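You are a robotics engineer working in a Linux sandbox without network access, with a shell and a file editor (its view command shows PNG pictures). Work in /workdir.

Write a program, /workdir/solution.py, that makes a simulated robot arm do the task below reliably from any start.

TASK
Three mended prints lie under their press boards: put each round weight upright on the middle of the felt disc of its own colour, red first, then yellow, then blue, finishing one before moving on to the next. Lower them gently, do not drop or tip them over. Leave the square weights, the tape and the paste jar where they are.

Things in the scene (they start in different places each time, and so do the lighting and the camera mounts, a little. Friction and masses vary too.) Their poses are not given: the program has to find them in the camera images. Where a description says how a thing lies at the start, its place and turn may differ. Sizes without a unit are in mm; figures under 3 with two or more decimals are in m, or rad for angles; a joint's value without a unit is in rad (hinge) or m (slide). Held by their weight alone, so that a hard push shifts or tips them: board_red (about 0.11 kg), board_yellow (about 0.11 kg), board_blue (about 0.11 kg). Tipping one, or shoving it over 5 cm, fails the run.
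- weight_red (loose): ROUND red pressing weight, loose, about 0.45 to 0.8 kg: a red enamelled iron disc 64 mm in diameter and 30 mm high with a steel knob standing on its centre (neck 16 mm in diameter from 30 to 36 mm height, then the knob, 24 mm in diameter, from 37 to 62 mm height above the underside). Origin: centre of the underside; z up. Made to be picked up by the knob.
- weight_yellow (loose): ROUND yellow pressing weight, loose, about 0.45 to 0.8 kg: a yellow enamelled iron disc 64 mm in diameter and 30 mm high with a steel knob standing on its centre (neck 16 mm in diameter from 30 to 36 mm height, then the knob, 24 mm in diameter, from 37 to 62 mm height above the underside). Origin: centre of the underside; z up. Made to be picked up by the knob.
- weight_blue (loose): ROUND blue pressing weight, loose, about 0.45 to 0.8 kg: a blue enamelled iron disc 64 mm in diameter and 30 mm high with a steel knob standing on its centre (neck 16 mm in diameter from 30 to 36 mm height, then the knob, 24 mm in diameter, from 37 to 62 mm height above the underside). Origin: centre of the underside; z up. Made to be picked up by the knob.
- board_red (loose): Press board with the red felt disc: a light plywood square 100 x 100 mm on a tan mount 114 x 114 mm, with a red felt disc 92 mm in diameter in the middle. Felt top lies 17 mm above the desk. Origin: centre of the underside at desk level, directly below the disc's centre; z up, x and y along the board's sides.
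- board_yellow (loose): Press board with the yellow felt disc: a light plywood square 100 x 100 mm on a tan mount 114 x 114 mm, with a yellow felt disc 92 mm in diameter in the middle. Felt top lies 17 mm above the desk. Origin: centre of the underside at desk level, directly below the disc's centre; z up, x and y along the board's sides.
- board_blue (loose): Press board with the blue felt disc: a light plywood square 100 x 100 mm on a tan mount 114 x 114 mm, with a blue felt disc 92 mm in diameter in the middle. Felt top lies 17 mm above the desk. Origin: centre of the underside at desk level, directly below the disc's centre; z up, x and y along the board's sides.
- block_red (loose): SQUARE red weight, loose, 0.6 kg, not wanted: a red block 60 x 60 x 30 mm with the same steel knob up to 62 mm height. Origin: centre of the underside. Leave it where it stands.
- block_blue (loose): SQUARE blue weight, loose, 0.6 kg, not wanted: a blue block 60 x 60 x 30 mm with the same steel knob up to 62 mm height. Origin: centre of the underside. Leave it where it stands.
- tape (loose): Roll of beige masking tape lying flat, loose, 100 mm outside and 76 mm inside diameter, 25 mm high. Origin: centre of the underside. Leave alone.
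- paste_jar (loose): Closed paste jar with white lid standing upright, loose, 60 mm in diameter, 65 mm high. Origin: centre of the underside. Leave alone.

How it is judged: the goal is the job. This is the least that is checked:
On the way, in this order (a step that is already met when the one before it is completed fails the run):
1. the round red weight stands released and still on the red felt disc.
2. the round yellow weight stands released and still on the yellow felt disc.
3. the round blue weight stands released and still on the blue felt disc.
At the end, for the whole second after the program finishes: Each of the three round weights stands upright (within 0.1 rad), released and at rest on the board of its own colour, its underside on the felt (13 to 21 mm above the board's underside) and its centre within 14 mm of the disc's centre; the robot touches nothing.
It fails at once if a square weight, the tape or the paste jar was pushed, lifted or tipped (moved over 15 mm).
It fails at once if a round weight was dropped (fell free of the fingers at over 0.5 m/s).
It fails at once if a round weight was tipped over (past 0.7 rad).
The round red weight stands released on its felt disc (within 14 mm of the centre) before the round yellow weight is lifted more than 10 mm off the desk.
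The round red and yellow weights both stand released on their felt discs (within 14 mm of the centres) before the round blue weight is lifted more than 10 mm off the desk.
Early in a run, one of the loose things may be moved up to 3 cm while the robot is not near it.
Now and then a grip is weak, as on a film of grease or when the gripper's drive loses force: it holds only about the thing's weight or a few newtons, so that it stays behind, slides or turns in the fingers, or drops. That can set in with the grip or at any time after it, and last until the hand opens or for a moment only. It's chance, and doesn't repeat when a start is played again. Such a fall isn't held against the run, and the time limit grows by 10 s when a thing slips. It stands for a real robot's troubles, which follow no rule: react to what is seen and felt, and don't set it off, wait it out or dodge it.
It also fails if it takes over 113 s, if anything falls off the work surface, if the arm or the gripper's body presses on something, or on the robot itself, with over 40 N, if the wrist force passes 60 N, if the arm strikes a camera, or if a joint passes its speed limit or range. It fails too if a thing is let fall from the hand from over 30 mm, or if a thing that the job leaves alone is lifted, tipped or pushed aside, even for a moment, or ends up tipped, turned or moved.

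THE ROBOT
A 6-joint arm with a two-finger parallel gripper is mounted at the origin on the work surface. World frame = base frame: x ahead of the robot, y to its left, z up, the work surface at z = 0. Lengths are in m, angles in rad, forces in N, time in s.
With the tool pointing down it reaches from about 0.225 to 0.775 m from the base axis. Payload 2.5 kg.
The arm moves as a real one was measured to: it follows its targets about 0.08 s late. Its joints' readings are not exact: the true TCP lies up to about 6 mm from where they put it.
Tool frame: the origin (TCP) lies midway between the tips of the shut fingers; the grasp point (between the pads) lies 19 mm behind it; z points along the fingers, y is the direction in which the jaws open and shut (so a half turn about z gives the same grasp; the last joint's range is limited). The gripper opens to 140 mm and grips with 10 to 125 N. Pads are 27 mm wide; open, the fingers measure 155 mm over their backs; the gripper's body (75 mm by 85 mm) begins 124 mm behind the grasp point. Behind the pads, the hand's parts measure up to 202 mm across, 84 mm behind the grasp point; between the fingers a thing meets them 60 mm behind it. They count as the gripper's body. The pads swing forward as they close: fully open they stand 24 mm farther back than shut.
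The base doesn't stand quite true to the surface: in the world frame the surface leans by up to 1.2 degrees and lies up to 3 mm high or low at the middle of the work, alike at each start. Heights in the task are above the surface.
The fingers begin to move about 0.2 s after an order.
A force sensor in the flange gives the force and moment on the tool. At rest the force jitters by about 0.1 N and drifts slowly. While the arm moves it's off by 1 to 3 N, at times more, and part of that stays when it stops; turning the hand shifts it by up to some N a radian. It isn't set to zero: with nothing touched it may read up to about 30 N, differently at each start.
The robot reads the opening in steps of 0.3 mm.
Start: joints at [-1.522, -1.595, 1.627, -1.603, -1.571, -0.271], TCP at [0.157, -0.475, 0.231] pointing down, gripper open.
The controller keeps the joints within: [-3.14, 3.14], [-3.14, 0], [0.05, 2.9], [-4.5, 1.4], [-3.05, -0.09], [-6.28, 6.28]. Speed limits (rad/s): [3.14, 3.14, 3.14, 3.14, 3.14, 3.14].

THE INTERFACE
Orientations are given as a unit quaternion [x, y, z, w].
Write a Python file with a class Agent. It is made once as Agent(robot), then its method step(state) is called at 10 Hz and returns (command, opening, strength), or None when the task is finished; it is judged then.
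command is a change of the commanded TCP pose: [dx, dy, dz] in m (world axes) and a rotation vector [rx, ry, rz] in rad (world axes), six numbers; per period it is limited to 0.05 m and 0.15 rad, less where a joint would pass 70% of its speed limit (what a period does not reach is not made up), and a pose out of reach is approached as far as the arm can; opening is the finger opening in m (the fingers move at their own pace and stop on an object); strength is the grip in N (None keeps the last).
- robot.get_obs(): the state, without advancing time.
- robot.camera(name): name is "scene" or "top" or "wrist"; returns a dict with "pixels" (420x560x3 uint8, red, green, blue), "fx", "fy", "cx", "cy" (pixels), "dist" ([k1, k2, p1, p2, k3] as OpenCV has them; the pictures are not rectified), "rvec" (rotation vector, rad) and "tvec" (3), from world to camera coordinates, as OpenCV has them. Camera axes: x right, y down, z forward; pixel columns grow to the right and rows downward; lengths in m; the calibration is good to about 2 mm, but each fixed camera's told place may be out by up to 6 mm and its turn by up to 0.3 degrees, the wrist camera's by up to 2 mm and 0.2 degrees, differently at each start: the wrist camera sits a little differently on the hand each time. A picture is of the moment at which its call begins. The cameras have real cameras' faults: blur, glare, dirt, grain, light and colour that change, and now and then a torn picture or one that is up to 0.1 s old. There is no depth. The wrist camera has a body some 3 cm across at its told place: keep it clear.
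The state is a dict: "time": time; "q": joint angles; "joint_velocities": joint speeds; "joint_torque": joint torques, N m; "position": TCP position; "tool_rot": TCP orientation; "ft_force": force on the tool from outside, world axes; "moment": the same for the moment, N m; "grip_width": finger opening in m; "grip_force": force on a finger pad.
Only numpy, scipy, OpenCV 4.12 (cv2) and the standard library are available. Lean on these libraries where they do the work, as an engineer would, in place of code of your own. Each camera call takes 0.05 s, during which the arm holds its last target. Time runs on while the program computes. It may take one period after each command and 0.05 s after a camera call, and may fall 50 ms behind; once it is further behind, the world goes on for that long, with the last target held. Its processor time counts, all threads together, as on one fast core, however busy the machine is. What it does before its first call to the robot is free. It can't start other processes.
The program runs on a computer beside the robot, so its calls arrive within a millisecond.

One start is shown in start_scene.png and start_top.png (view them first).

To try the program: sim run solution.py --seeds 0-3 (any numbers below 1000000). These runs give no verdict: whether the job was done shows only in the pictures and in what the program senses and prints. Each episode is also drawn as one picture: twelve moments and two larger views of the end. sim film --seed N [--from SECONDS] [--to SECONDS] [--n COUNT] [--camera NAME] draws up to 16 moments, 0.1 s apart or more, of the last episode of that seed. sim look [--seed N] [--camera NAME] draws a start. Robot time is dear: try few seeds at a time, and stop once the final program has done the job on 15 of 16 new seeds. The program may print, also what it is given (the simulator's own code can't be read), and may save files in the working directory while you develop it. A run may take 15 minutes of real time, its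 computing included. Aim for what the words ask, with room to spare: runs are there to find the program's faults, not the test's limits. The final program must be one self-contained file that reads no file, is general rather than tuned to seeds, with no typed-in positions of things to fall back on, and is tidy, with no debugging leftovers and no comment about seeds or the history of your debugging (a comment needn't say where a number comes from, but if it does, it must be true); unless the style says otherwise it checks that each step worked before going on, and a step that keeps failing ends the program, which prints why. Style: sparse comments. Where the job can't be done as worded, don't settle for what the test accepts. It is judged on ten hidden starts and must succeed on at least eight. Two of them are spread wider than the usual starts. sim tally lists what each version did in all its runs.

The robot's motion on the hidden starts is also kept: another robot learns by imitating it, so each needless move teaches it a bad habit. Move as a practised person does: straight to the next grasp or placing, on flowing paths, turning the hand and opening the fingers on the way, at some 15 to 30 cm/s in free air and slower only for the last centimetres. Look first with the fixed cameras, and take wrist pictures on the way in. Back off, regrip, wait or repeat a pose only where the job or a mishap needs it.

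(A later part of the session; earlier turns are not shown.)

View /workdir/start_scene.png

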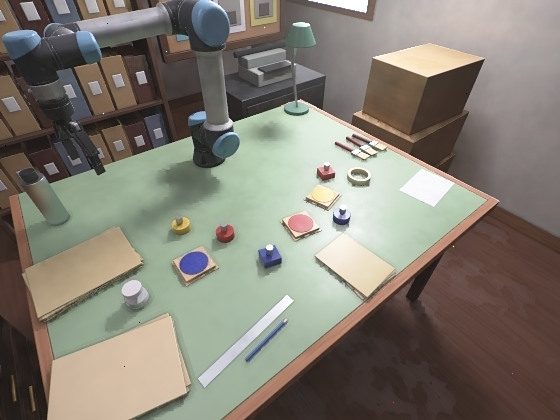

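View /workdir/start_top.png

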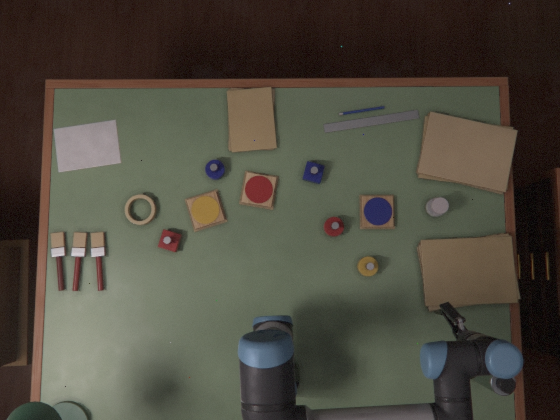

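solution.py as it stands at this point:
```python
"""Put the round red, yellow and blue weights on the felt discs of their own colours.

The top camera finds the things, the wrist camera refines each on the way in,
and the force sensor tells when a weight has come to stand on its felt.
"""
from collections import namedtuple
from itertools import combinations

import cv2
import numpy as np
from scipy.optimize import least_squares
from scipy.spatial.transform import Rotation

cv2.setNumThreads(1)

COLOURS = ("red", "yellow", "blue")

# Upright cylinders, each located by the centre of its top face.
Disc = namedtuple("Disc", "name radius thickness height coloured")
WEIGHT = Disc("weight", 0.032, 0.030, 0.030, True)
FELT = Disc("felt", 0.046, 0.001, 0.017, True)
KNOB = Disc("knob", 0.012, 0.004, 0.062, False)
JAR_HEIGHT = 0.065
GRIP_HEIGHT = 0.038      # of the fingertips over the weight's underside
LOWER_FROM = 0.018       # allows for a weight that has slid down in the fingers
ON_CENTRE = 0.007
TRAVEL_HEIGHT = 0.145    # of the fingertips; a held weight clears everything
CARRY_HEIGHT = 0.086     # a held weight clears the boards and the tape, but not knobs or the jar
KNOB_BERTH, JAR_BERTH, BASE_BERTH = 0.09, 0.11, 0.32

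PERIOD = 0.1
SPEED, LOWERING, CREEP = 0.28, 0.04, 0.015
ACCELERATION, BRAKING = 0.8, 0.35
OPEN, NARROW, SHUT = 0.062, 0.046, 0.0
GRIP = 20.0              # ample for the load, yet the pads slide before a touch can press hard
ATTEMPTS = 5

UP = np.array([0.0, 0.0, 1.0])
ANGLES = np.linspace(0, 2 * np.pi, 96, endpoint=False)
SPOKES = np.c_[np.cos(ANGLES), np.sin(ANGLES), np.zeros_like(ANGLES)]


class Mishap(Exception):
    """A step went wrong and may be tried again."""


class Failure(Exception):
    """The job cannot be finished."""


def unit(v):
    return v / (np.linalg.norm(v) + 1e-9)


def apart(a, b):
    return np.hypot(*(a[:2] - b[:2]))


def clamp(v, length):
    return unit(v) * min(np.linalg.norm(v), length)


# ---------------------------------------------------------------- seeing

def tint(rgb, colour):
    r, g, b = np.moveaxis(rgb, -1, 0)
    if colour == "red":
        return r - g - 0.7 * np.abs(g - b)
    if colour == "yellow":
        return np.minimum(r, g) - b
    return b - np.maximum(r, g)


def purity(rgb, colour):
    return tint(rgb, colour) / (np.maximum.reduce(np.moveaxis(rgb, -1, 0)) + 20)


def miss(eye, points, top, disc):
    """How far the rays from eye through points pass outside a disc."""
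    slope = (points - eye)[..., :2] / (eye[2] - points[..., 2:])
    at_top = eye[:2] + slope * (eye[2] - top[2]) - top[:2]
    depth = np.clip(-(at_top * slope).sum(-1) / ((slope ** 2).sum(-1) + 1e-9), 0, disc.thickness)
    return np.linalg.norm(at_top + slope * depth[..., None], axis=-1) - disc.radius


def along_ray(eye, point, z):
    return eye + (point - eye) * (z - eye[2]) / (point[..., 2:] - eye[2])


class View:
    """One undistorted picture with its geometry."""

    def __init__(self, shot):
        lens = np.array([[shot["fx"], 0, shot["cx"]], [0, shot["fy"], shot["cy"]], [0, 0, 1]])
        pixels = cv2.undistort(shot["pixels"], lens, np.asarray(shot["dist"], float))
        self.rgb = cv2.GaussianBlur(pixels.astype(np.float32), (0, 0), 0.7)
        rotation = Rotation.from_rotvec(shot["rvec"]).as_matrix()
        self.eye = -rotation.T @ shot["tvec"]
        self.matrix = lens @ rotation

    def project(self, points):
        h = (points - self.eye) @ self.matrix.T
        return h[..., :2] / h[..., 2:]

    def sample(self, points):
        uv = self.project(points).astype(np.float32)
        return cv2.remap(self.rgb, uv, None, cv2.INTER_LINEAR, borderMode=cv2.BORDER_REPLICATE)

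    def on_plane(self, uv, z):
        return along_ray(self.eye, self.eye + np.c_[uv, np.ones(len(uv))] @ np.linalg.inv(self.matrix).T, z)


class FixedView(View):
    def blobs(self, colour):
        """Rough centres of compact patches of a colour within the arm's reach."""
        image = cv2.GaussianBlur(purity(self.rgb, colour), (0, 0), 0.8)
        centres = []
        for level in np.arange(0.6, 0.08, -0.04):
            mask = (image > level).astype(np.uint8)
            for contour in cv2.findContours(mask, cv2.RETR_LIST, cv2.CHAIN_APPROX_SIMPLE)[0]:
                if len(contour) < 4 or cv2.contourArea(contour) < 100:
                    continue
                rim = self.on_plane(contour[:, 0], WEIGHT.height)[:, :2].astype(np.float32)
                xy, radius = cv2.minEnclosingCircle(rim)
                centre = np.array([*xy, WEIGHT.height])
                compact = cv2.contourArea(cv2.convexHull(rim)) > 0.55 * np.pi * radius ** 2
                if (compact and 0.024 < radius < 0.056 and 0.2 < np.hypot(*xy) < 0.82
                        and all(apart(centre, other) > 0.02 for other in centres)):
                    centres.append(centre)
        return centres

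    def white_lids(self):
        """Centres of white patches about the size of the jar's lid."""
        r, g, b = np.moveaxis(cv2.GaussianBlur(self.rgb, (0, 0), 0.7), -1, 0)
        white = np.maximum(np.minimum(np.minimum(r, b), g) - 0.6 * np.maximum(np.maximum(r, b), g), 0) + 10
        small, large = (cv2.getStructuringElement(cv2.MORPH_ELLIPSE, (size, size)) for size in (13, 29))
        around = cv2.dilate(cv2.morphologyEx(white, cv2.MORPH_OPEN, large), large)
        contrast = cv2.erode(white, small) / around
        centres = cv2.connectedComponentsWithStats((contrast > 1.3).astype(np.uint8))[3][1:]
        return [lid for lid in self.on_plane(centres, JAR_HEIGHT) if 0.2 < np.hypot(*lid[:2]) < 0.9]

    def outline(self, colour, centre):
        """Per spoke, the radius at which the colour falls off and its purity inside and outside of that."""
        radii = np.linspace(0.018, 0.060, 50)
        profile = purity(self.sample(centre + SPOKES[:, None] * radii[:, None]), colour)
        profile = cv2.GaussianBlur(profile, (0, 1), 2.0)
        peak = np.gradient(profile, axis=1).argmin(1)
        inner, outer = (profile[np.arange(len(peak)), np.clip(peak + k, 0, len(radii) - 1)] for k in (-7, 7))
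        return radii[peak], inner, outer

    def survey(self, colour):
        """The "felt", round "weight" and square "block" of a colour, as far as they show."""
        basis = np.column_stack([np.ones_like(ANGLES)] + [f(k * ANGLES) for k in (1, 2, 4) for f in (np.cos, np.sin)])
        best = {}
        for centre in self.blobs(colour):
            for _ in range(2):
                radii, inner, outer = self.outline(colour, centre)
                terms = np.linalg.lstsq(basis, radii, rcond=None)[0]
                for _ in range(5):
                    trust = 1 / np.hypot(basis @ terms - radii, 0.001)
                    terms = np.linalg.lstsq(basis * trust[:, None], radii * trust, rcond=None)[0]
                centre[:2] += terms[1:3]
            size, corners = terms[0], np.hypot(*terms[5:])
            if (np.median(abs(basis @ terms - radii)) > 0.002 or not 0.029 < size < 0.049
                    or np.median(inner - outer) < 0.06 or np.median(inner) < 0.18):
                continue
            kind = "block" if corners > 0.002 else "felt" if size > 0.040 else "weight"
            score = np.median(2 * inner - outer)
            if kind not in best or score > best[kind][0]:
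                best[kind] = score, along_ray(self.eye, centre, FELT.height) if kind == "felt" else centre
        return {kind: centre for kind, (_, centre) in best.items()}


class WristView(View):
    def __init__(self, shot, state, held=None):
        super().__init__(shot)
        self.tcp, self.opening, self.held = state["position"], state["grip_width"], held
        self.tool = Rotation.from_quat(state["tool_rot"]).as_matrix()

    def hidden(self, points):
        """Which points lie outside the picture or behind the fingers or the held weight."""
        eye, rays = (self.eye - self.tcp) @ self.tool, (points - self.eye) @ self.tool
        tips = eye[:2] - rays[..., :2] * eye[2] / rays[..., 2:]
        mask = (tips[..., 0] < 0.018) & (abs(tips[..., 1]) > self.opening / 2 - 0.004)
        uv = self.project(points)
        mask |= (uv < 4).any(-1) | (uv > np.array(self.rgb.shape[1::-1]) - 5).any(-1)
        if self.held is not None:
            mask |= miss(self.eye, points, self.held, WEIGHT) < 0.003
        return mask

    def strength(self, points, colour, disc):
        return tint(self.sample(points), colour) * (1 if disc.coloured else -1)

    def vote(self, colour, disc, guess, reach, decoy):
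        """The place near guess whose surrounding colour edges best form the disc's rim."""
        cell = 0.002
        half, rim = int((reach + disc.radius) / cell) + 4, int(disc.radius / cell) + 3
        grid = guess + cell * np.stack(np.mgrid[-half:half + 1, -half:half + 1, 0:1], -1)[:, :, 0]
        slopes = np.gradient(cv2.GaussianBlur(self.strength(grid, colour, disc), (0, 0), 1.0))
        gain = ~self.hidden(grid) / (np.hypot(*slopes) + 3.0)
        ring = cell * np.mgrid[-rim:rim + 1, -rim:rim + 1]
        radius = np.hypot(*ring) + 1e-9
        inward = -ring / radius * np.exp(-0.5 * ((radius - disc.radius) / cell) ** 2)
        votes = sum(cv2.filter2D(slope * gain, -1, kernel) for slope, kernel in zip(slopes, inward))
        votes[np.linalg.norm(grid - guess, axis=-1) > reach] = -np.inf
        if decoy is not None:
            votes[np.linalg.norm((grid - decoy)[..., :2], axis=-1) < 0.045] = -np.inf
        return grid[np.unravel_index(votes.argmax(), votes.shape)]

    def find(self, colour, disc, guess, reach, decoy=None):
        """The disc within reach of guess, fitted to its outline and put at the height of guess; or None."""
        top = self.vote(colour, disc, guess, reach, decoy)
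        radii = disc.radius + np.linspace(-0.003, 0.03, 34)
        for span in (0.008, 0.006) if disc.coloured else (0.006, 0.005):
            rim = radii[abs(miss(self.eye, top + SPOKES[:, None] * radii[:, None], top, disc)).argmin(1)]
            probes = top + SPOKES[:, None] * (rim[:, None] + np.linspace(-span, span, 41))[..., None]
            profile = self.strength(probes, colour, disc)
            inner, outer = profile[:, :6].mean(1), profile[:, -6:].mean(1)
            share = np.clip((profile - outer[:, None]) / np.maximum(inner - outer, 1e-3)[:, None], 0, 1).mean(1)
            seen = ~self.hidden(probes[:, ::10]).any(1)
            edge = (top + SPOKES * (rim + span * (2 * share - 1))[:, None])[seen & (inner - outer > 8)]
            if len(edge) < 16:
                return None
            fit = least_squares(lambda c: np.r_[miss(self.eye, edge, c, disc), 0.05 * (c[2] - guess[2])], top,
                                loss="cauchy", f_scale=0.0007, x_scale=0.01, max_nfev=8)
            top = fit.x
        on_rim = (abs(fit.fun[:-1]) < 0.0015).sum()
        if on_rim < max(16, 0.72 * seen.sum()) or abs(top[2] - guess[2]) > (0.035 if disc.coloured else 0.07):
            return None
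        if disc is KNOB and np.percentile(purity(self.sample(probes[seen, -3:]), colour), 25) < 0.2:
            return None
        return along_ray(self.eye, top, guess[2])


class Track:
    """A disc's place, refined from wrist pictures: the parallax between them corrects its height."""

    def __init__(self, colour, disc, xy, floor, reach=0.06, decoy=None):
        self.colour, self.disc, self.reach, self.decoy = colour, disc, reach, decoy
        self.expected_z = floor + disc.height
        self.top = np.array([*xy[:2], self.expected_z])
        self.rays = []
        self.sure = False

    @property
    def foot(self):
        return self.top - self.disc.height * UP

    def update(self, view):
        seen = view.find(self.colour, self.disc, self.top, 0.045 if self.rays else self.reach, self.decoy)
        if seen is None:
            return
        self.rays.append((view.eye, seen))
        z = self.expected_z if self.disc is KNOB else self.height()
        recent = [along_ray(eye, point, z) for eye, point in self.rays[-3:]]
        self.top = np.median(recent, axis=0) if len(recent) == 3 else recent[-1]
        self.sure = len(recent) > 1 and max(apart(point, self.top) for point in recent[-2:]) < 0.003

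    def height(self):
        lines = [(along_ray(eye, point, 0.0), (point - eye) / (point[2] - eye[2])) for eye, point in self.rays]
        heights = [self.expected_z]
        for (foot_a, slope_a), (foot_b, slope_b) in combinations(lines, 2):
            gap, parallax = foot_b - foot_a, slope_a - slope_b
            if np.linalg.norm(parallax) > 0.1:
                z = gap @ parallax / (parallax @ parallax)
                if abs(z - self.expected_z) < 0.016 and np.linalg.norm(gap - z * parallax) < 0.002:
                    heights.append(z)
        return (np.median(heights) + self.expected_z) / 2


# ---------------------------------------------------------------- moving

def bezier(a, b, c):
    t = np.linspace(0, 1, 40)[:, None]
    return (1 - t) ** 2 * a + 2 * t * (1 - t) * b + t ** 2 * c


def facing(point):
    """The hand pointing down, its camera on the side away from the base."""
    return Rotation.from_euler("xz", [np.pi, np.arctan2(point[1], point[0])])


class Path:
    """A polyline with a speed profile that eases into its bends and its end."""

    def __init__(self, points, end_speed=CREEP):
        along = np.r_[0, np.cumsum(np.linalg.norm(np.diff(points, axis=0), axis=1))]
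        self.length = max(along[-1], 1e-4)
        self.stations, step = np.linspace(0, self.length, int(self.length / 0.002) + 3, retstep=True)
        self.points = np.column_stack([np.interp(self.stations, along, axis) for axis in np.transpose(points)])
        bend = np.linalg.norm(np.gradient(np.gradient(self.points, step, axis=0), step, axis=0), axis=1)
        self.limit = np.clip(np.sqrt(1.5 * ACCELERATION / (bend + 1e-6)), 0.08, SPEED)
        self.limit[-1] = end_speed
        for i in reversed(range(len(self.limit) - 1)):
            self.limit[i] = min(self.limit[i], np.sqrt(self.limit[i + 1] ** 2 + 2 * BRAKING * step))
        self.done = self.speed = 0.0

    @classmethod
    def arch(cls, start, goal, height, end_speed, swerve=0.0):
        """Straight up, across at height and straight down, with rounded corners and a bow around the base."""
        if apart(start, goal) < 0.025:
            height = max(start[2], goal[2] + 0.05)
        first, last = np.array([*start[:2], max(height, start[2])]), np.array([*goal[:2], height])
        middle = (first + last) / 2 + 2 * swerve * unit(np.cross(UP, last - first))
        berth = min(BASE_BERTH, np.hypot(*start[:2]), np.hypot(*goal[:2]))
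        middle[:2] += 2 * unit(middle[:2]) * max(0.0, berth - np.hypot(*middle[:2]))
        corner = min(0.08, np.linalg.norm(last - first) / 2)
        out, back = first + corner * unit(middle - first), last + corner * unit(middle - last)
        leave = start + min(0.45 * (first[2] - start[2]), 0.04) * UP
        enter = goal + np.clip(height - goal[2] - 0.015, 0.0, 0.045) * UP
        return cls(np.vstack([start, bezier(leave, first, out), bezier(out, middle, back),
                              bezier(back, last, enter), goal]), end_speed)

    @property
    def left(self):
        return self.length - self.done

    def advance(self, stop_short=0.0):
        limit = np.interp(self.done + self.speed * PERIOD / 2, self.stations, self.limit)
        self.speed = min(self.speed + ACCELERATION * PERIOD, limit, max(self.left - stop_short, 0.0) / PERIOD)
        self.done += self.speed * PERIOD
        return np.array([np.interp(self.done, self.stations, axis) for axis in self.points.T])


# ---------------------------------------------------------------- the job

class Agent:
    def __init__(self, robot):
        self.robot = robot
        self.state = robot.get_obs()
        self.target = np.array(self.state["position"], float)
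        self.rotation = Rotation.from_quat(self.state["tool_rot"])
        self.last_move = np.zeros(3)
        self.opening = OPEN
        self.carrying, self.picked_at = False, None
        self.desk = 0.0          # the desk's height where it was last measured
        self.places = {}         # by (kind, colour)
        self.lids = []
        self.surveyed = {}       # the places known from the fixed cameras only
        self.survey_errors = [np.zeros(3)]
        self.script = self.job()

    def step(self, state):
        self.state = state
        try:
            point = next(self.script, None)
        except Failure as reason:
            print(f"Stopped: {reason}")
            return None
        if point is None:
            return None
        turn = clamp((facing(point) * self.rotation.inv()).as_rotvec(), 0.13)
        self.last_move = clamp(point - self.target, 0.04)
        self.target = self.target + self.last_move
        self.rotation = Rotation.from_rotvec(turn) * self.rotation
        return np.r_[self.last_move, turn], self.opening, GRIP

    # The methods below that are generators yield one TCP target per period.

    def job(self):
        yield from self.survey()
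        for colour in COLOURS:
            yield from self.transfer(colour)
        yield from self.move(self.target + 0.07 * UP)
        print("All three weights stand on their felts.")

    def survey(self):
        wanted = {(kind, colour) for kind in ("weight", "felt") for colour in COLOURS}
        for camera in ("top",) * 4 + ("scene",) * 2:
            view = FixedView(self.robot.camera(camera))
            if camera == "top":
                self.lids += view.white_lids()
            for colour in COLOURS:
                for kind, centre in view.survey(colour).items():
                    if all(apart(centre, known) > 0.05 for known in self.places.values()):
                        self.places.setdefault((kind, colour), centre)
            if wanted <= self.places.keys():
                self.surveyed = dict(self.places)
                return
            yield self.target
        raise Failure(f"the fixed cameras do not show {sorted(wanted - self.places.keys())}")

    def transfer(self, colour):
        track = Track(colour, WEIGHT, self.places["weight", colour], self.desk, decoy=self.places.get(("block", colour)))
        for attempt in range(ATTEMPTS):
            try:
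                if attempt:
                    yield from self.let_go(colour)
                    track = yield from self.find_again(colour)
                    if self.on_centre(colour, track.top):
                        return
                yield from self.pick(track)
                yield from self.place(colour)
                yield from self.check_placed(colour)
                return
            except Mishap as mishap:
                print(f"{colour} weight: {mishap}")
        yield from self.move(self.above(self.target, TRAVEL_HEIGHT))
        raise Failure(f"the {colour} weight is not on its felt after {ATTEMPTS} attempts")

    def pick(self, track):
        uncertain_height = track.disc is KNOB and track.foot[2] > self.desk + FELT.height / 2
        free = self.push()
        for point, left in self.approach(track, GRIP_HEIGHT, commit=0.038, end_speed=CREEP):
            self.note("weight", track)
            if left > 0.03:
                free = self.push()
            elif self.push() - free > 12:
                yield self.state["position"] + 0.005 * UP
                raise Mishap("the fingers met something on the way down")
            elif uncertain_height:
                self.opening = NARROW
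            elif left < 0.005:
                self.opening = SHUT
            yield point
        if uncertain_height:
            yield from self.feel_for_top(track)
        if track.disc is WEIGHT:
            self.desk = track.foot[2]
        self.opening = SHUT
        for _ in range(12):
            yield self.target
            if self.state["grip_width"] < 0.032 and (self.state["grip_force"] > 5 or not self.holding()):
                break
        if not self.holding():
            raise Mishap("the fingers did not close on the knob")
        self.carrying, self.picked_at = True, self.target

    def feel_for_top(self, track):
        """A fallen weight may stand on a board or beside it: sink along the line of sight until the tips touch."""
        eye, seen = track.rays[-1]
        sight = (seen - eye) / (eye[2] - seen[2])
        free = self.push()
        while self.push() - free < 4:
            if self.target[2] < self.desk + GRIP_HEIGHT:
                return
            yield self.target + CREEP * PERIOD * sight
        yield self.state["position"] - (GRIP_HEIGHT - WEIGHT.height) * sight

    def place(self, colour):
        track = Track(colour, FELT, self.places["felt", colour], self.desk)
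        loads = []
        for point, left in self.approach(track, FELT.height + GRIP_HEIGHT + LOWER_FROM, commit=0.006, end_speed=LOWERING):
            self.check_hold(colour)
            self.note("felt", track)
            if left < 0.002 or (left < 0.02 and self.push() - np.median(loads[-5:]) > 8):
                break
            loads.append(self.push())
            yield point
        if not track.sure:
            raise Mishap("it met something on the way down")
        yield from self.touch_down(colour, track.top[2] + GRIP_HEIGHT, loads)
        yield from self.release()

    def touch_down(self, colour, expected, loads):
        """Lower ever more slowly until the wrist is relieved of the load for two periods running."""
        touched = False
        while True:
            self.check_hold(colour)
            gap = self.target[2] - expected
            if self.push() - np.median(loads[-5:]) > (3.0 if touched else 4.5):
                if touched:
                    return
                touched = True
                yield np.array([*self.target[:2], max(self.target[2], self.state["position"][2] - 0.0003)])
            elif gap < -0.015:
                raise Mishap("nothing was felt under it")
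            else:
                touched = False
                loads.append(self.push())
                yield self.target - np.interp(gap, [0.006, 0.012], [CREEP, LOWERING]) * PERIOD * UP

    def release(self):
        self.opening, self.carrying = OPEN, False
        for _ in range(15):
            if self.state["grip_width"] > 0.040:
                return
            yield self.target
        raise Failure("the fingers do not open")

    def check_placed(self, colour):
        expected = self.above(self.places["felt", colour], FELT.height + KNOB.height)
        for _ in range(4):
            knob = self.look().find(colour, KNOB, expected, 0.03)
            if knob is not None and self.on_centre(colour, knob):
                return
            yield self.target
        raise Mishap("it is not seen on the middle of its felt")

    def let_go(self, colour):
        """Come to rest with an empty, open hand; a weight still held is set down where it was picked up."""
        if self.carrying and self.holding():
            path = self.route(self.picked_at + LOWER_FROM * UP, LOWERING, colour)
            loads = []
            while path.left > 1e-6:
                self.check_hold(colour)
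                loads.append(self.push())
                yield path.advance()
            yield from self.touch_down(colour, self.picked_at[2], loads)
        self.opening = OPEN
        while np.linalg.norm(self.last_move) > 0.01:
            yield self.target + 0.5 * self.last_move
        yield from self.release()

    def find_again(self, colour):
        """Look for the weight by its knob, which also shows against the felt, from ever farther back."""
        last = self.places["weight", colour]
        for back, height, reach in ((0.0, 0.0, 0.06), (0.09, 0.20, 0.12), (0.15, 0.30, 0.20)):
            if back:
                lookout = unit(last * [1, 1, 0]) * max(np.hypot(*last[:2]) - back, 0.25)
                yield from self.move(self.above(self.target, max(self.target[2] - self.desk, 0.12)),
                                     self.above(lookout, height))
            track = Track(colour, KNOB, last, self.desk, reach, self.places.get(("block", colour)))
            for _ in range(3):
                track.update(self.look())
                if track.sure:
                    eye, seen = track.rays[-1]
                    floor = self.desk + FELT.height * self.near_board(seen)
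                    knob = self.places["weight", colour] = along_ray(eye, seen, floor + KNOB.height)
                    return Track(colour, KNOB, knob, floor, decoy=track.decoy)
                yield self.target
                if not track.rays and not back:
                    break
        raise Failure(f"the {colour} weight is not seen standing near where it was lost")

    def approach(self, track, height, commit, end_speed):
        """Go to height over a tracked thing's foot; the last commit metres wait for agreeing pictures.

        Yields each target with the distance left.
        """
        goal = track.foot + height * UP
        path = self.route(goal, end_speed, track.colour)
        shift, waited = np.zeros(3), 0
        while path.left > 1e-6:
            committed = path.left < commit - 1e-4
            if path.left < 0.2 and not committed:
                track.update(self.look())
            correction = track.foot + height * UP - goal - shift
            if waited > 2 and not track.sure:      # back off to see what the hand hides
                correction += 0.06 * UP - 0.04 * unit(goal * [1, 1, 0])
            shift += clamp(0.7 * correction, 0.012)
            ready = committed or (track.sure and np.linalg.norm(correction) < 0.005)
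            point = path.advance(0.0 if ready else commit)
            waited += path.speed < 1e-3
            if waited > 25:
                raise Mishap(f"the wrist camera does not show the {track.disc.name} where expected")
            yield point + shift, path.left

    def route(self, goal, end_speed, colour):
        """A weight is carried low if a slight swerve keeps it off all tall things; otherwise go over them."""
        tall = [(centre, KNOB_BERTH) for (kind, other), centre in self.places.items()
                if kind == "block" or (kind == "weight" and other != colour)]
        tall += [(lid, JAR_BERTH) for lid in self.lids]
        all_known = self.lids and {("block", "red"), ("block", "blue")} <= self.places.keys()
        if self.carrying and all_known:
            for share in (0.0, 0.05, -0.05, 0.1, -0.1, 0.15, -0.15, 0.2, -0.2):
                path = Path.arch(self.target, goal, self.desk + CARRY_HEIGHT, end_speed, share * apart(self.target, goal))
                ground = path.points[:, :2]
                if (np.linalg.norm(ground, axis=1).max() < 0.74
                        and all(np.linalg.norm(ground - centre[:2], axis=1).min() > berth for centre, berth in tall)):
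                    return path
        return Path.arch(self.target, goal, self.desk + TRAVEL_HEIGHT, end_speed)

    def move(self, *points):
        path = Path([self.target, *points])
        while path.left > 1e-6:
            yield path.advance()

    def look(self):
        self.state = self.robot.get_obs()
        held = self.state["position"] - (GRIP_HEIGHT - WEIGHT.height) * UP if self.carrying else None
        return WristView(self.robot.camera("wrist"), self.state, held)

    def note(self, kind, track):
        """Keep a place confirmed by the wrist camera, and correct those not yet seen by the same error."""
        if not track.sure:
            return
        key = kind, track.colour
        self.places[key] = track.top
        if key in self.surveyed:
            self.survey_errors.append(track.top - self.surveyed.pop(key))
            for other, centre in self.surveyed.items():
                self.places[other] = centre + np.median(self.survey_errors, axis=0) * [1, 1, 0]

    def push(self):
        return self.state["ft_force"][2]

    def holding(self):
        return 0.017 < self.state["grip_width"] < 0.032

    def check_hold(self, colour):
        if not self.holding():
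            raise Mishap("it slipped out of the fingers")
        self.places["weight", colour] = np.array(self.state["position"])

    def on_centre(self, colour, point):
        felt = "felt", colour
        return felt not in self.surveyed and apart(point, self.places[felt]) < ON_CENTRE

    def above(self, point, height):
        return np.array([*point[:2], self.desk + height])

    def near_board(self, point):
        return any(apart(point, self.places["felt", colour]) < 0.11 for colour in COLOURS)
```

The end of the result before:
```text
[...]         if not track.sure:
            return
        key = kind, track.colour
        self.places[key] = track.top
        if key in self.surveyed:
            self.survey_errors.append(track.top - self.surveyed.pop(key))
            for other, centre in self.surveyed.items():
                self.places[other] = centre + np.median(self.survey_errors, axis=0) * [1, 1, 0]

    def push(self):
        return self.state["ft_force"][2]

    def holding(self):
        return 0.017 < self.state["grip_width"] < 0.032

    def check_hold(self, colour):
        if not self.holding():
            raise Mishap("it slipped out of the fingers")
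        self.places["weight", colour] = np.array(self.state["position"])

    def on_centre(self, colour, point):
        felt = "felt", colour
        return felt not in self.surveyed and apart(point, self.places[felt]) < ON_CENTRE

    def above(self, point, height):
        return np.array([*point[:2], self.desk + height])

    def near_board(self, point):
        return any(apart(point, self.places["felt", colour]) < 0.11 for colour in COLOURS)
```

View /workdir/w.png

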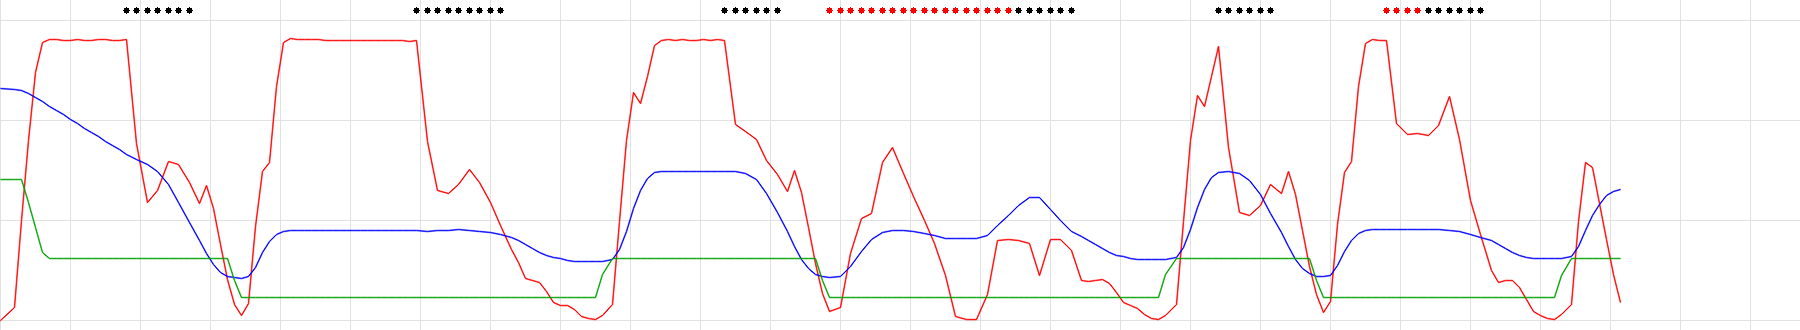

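```bash
cd /workdir; python3 - <<'E'
s=open('solution.py').read()
def rep(a,b):
    global s
    assert s.count(a)==1,a
    s=s.replace(a,b)
rep("0.09, 0.11, 0.32","0.09, 0.12, 0.32")
rep('''        track = Track(colour, WEIGHT, self.places["weight", colour], self.desk, decoy=self.places.get(("block", colour)))
''','''        block = self.places.get(("block", colour))
        track = Track(colour, WEIGHT, self.places["weight", colour], self.desk, decoy=block)
''')
rep('''        for point, left in self.approach(track, FELT.height + GRIP_HEIGHT + LOWER_FROM, commit''','''        hover = FELT.height + GRIP_HEIGHT + LOWER_FROM
        for point, left in self.approach(track, hover, commit''')
rep('''                path = Path.arch(self.target, goal, self.desk + CARRY_HEIGHT, end_speed, share * apart(self.target, goal))
''','''                swerve = share * apart(self.target, goal)
                path = Path.arch(self.target, goal, self.desk + CARRY_HEIGHT, end_speed, swerve)
''')
rep("    # The methods below that are generators yield one TCP target per period.\n","    # Each generator below yields one TCP target per period.\n")
rep('''            size, corners = terms[0], np.hypot(*terms[5:])
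''','''            size, corners = terms[0], np.hypot(*terms[5:])      # a square's outline has a fourth harmonic
''')
open('solution.py','w').write(s)
E
awk 'length>120' solution.py; sim run solution.py --seeds 100-107
```

```text
seed 100: ran (19.78 s, 0.08 s of it while the program computed)
  peaks (forces smoothed over 0.04 s; joint_speed as a share of its limit): {'wrist_N': 27.18, 'joint_speed': 0.27}
  printed:
    All three weights stand on their felts.
seed 101: ran (23.4 s)
  peaks (forces smoothed over 0.04 s; joint_speed as a share of its limit): {'wrist_N': 13.56, 'joint_speed': 0.22}
  printed:
    All three weights stand on their felts.
seed 102: ran (22.75 s)
  peaks (forces smoothed over 0.04 s; joint_speed as a share of its limit): {'wrist_N': 17.82, 'joint_speed': 0.23}
  printed:
    All three weights stand on their felts.
seed 103: ran (22.45 s)
  peaks (forces smoothed over 0.04 s; joint_speed as a share of its limit): {'wrist_N': 22.13, 'joint_speed': 0.28}
  printed:
    All three weights stand on their felts.
seed 104: ran (21.32 s, 0.07 s of it while the program computed)
  peaks (forces smoothed over 0.04 s; joint_speed as a share of its limit): {'wrist_N': 9.86, 'joint_speed': 0.26}
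  printed:
    All three weights stand on their felts.
seed 105: ran (21.32 s, 0.07 s of it while the program computed)
  peaks (forces smoothed over 0.04 s; joint_speed as a share of its limit): {'wrist_N': 17.57, 'joint_speed': 0.26}
  printed:
    All three weights stand on their felts.
seed 106: ran (20.42 s, 0.07 s of it while the program computed)
  peaks (forces smoothed over 0.04 s; joint_speed as a share of its limit): {'wrist_N': 12.26, 'joint_speed': 0.27}
  printed:
    All three weights stand on their felts.
seed 107: ran (25.11 s, 0.06 s of it while the program computed)
  peaks (forces smoothed over 0.04 s; joint_speed as a share of its limit): {'wrist_N': 21.17, 'joint_speed': 0.21}
  printed:
    All three weights stand on their felts.
seed 100 drawn, picture: /workdir/pics/film_40_100.png
seed 101 drawn, picture: /workdir/pics/film_40_101.png
seed 102 drawn, picture: /workdir/pics/film_40_102.png
seed 103 drawn, picture: /workdir/pics/film_40_103.png
seed 104 drawn, picture: /workdir/pics/film_40_104.png
seed 105 drawn, picture: /workdir/pics/film_40_105.png
seed 106 drawn, picture: /workdir/pics/film_40_106.png
seed 107 drawn, picture: /workdir/pics/film_40_107.png
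8 run
```

```bash
cd /workdir; sim run solution.py --seeds 108-115 | grep -v drawn; cat > ends.py <<'E'
import cv2,glob,numpy as np
for name,rng in(('e1.png',range(100,108)),('e2.png',range(108,116))):
    ims=[]
    for s in rng:
        im=cv2.imread(sorted(glob.glob('pics/film_*_%d.png'%s))[-1])
        t=np.hstack([cv2.resize(im[:225,:300],(400,300)),cv2.resize(im[450:675,900:],(400,300))])
        ims.append(np.vstack([t,cv2.resize(im[675:],(800,300))]))
    cv2.imwrite(name,np.vstack([np.hstack(ims[i:i+2]) for i in range(0,8,2)]))
E
python3 ends.py; sim tally | tail -8
```

View /workdir/e1.png

View /workdir/e2.png

```text
seed 108: ran (23.5 s)
  peaks (forces smoothed over 0.04 s; joint_speed as a share of its limit): {'wrist_N': 21.58, 'joint_speed': 0.27}
  printed:
    All three weights stand on their felts.
seed 109: ran (21.75 s)
  peaks (forces smoothed over 0.04 s; joint_speed as a share of its limit): {'wrist_N': 27.11, 'joint_speed': 0.28}
  printed:
    All three weights stand on their felts.
seed 110: ran (23.62 s, 0.07 s of it while the program computed)
  peaks (forces smoothed over 0.04 s; joint_speed as a share of its limit): {'wrist_N': 26.14, 'joint_speed': 0.22}
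  printed:
    All three weights stand on their felts.
seed 111: ran (21.96 s, 0.06 s of it while the program computed)
  peaks (forces smoothed over 0.04 s; joint_speed as a share of its limit): {'wrist_N': 19.95, 'joint_speed': 0.23}
  printed:
    All three weights stand on their felts.
seed 112: ran (20.97 s, 0.07 s of it while the program computed)
  peaks (forces smoothed over 0.04 s; joint_speed as a share of its limit): {'wrist_N': 20.18, 'joint_speed': 0.21}
  printed:
    All three weights stand on their felts.
seed 113: ran (28.7 s, 0.05 s of it while the program computed)
  peaks (forces smoothed over 0.04 s; joint_speed as a share of its limit): {'wrist_N': 12.88, 'joint_speed': 0.24}
  printed:
    All three weights stand on their felts.
seed 114: ran (19.86 s, 0.06 s of it while the program computed)
  peaks (forces smoothed over 0.04 s; joint_speed as a share of its limit): {'wrist_N': 25.37, 'joint_speed': 0.2}
  printed:
    All three weights stand on their felts.
seed 115: ran (20.25 s)
  peaks (forces smoothed over 0.04 s; joint_speed as a share of its limit): {'wrist_N': 24.7, 'joint_speed': 0.26}
  printed:
    All three weights stand on their felts.
8 run
version 4, e.py: 2 runs, on seeds 1-2; peak wrist force 39 N, highest fall 0 mm, largest shift of a thing to be left alone 0 mm
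version 5, dev.py: 6 runs, on seeds 2-7; peak wrist force 32 N, highest fall 0 mm, largest shift of a thing to be left alone 0 mm
version 6, dd.py: 2 runs, on seeds 8-9; peak wrist force 35 N, highest fall 74 mm, largest shift of a thing to be left alone 0 mm
version 7, dd.py: 3 runs, on seeds 8-10; peak wrist force 18 N, highest fall 74 mm, largest shift of a thing to be left alone 0 mm
version 8, dd.py: 3 runs, on seeds 5,7-8; peak wrist force 28 N, highest fall 74 mm, largest shift of a thing to be left alone 0 mm
version 9, dev.py: 3 runs, on seeds 20-22; peak wrist force 14 N, highest fall 0 mm, largest shift of a thing to be left alone 0 mm
version 10, dd.py: 1 runs, on seeds 21; peak wrist force 18 N, highest fall 0 mm, largest shift of a thing to be left alone 0 mm
version 11, solution.py as it stands: 16 runs, on seeds 100-115; peak wrist force 27 N, highest fall 0 mm, largest shift of a thing to be left alone 0 mm
```

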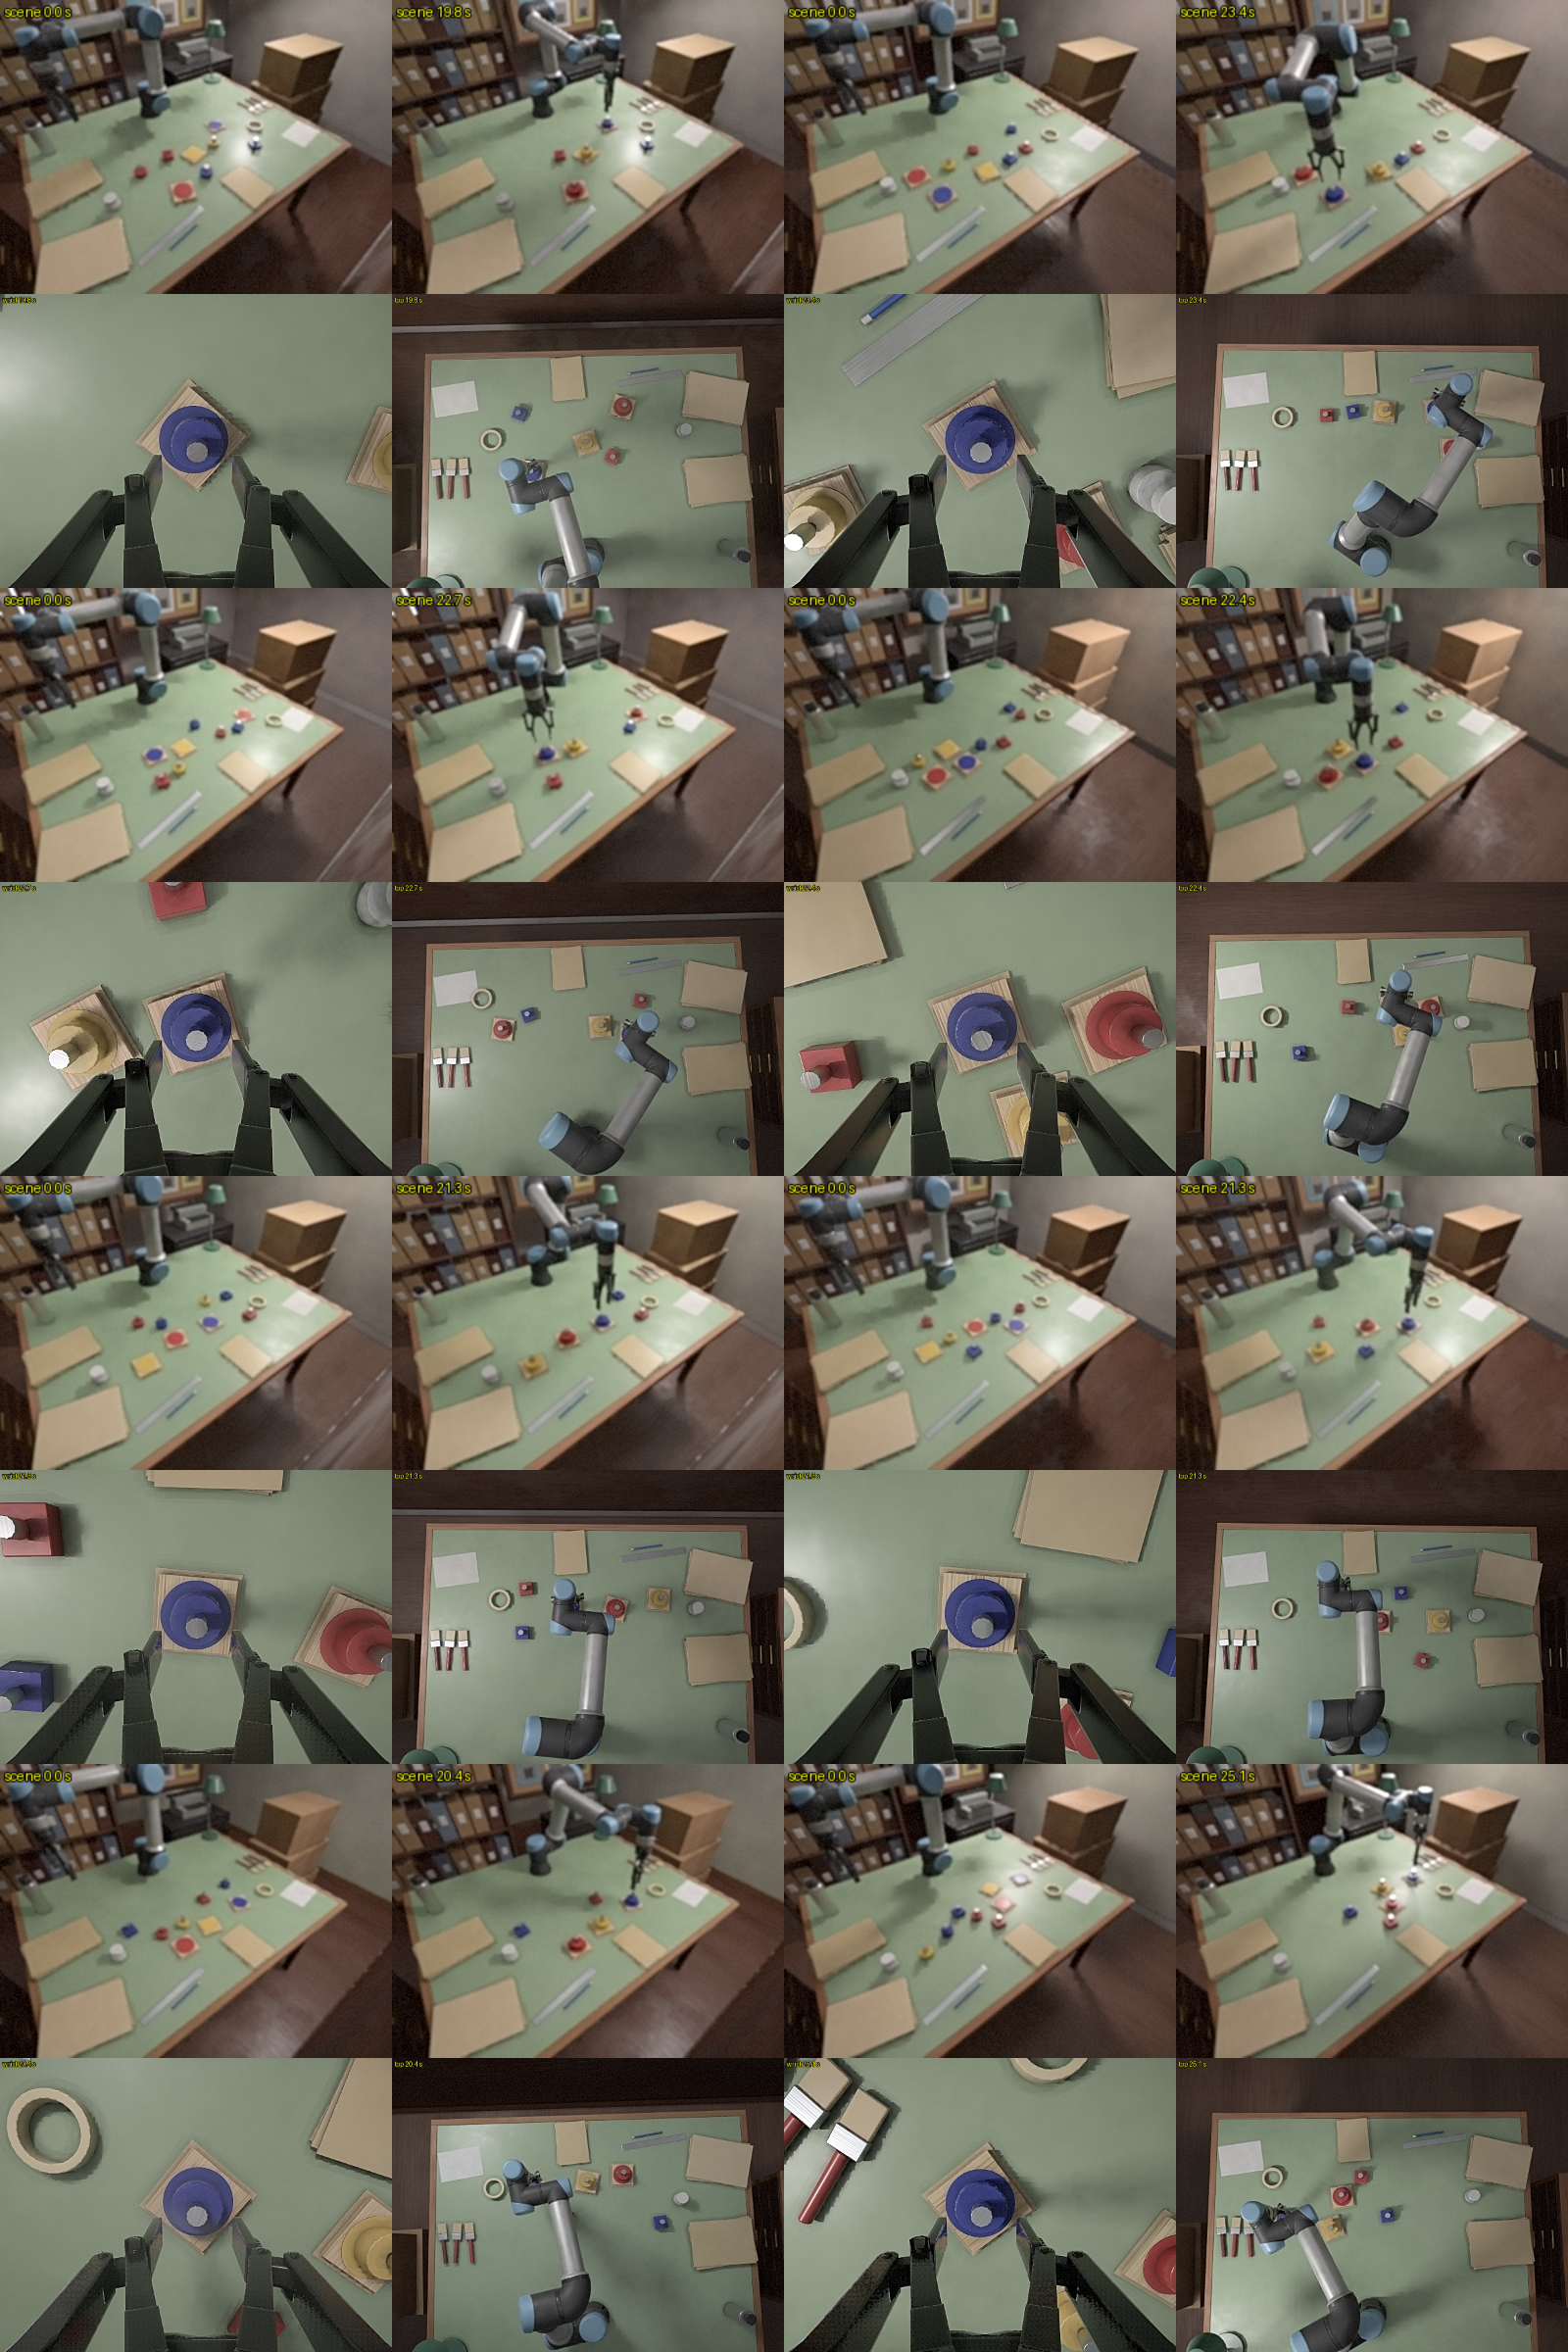

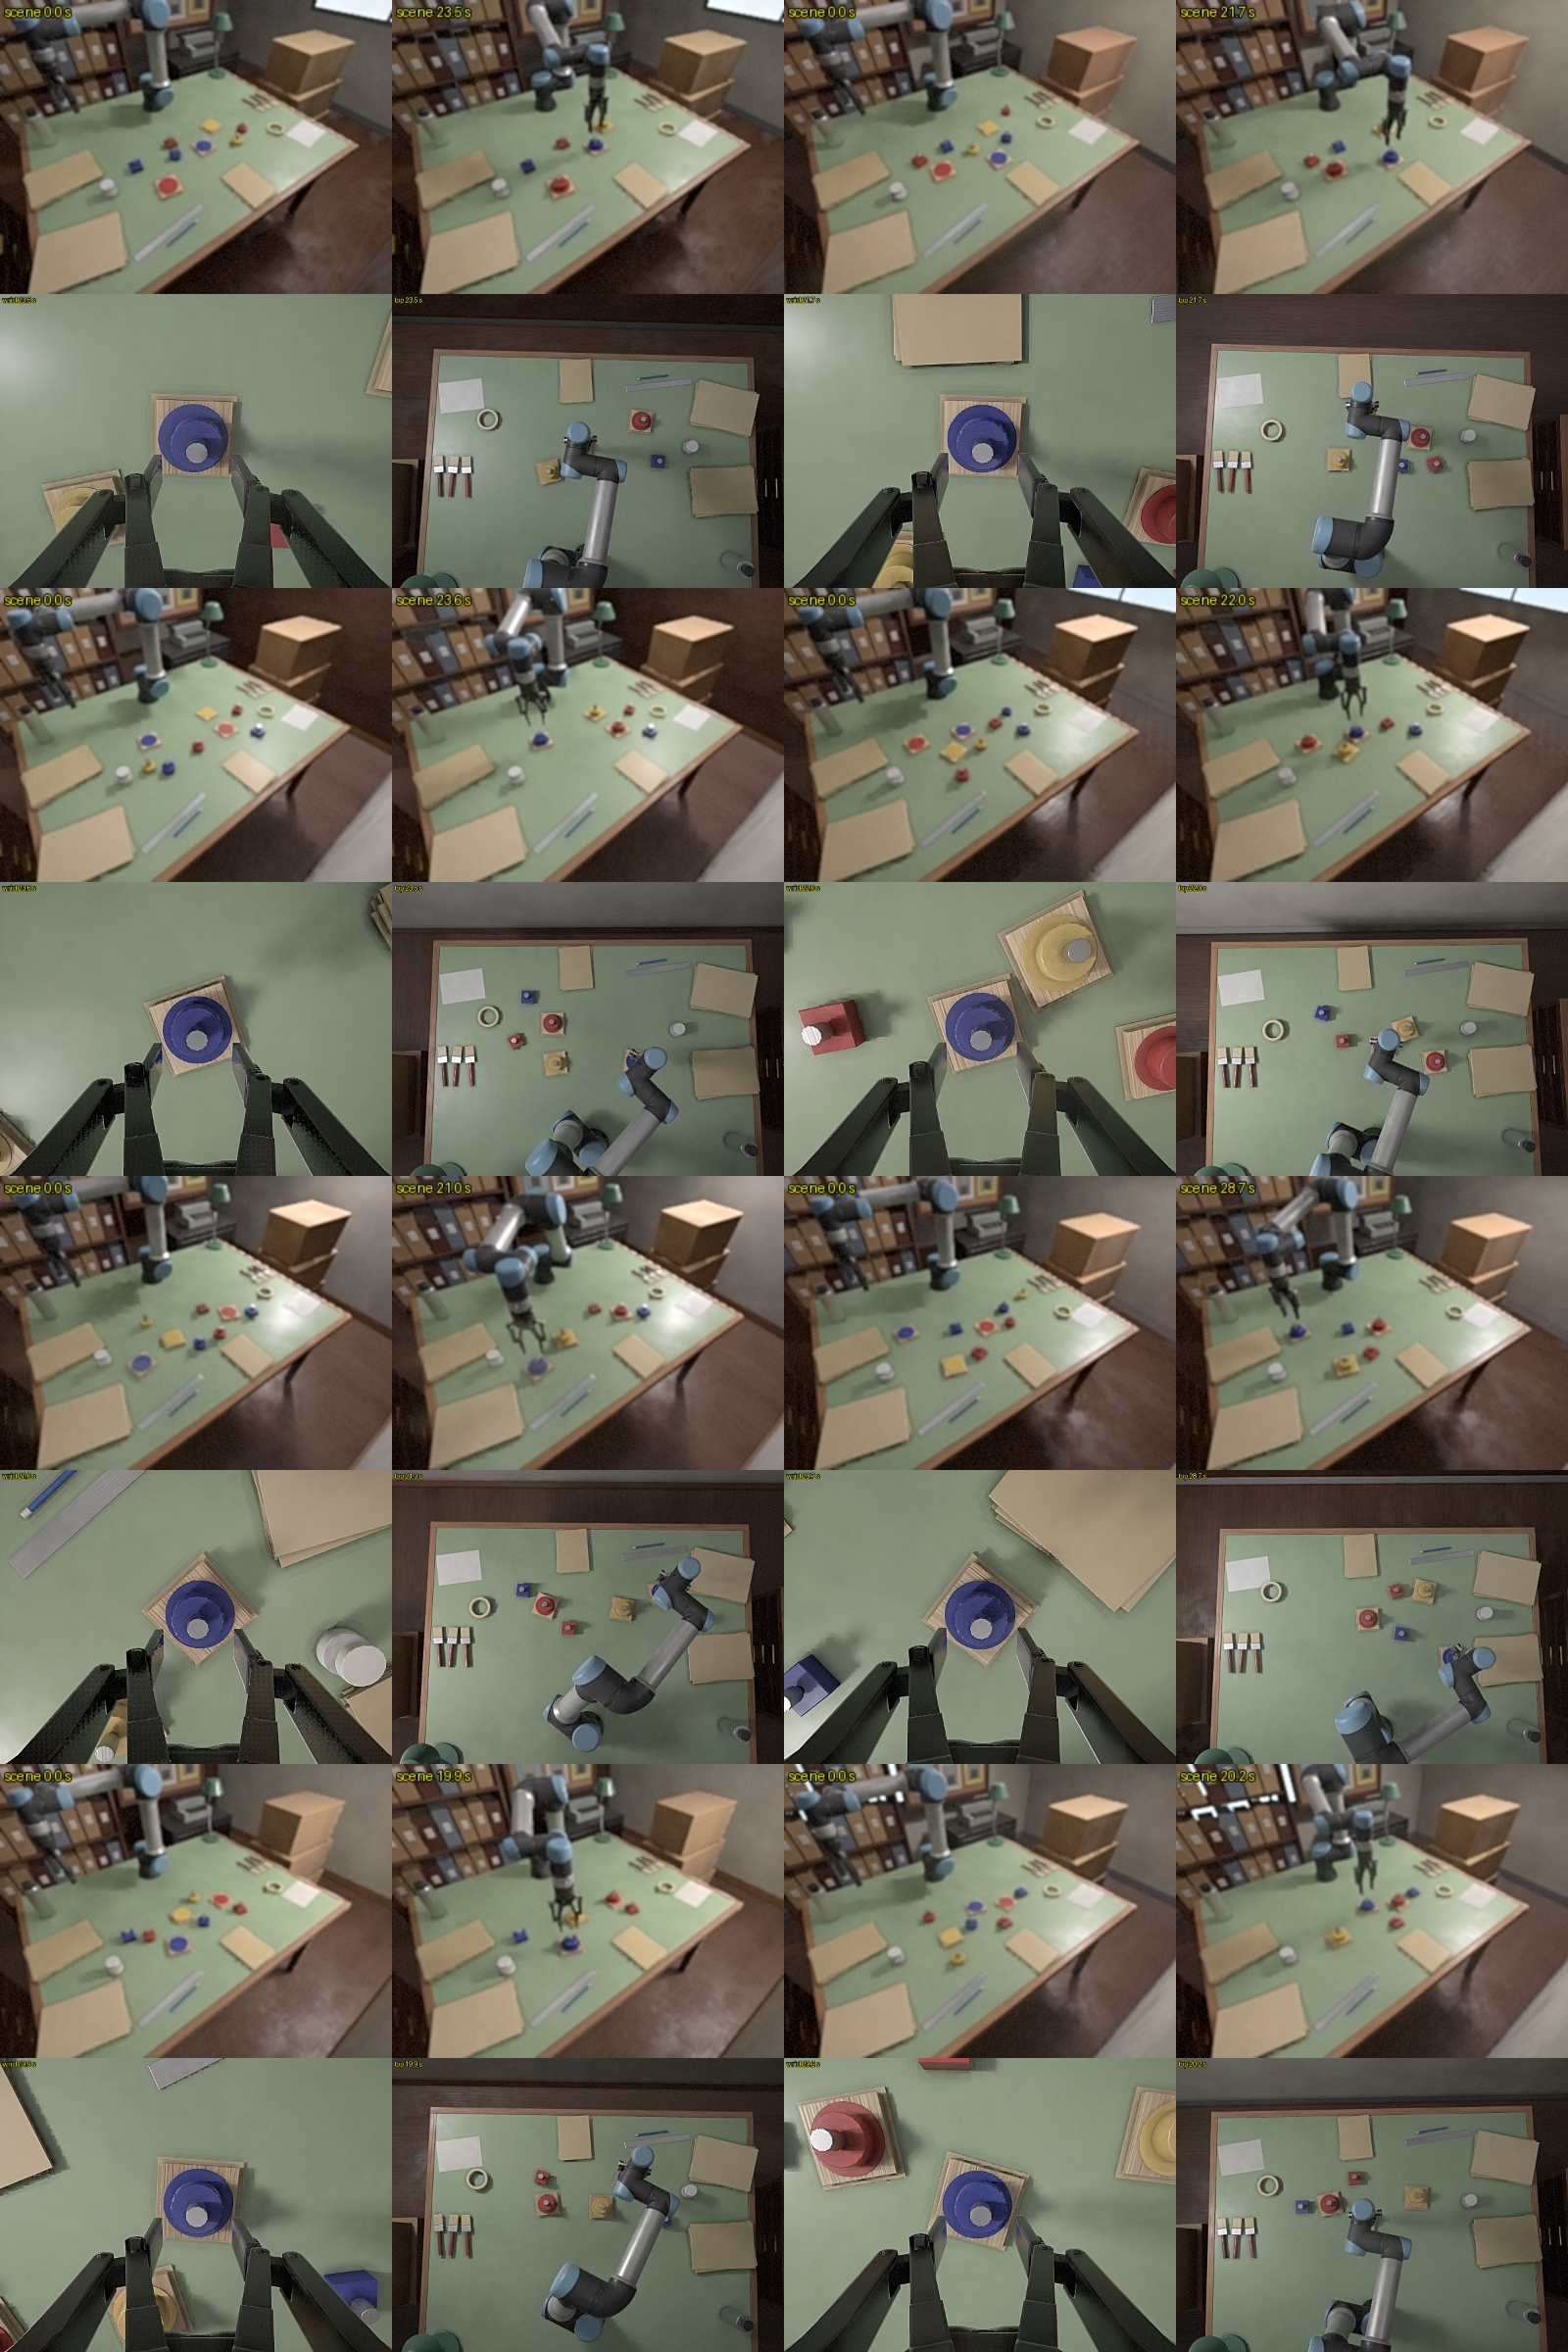

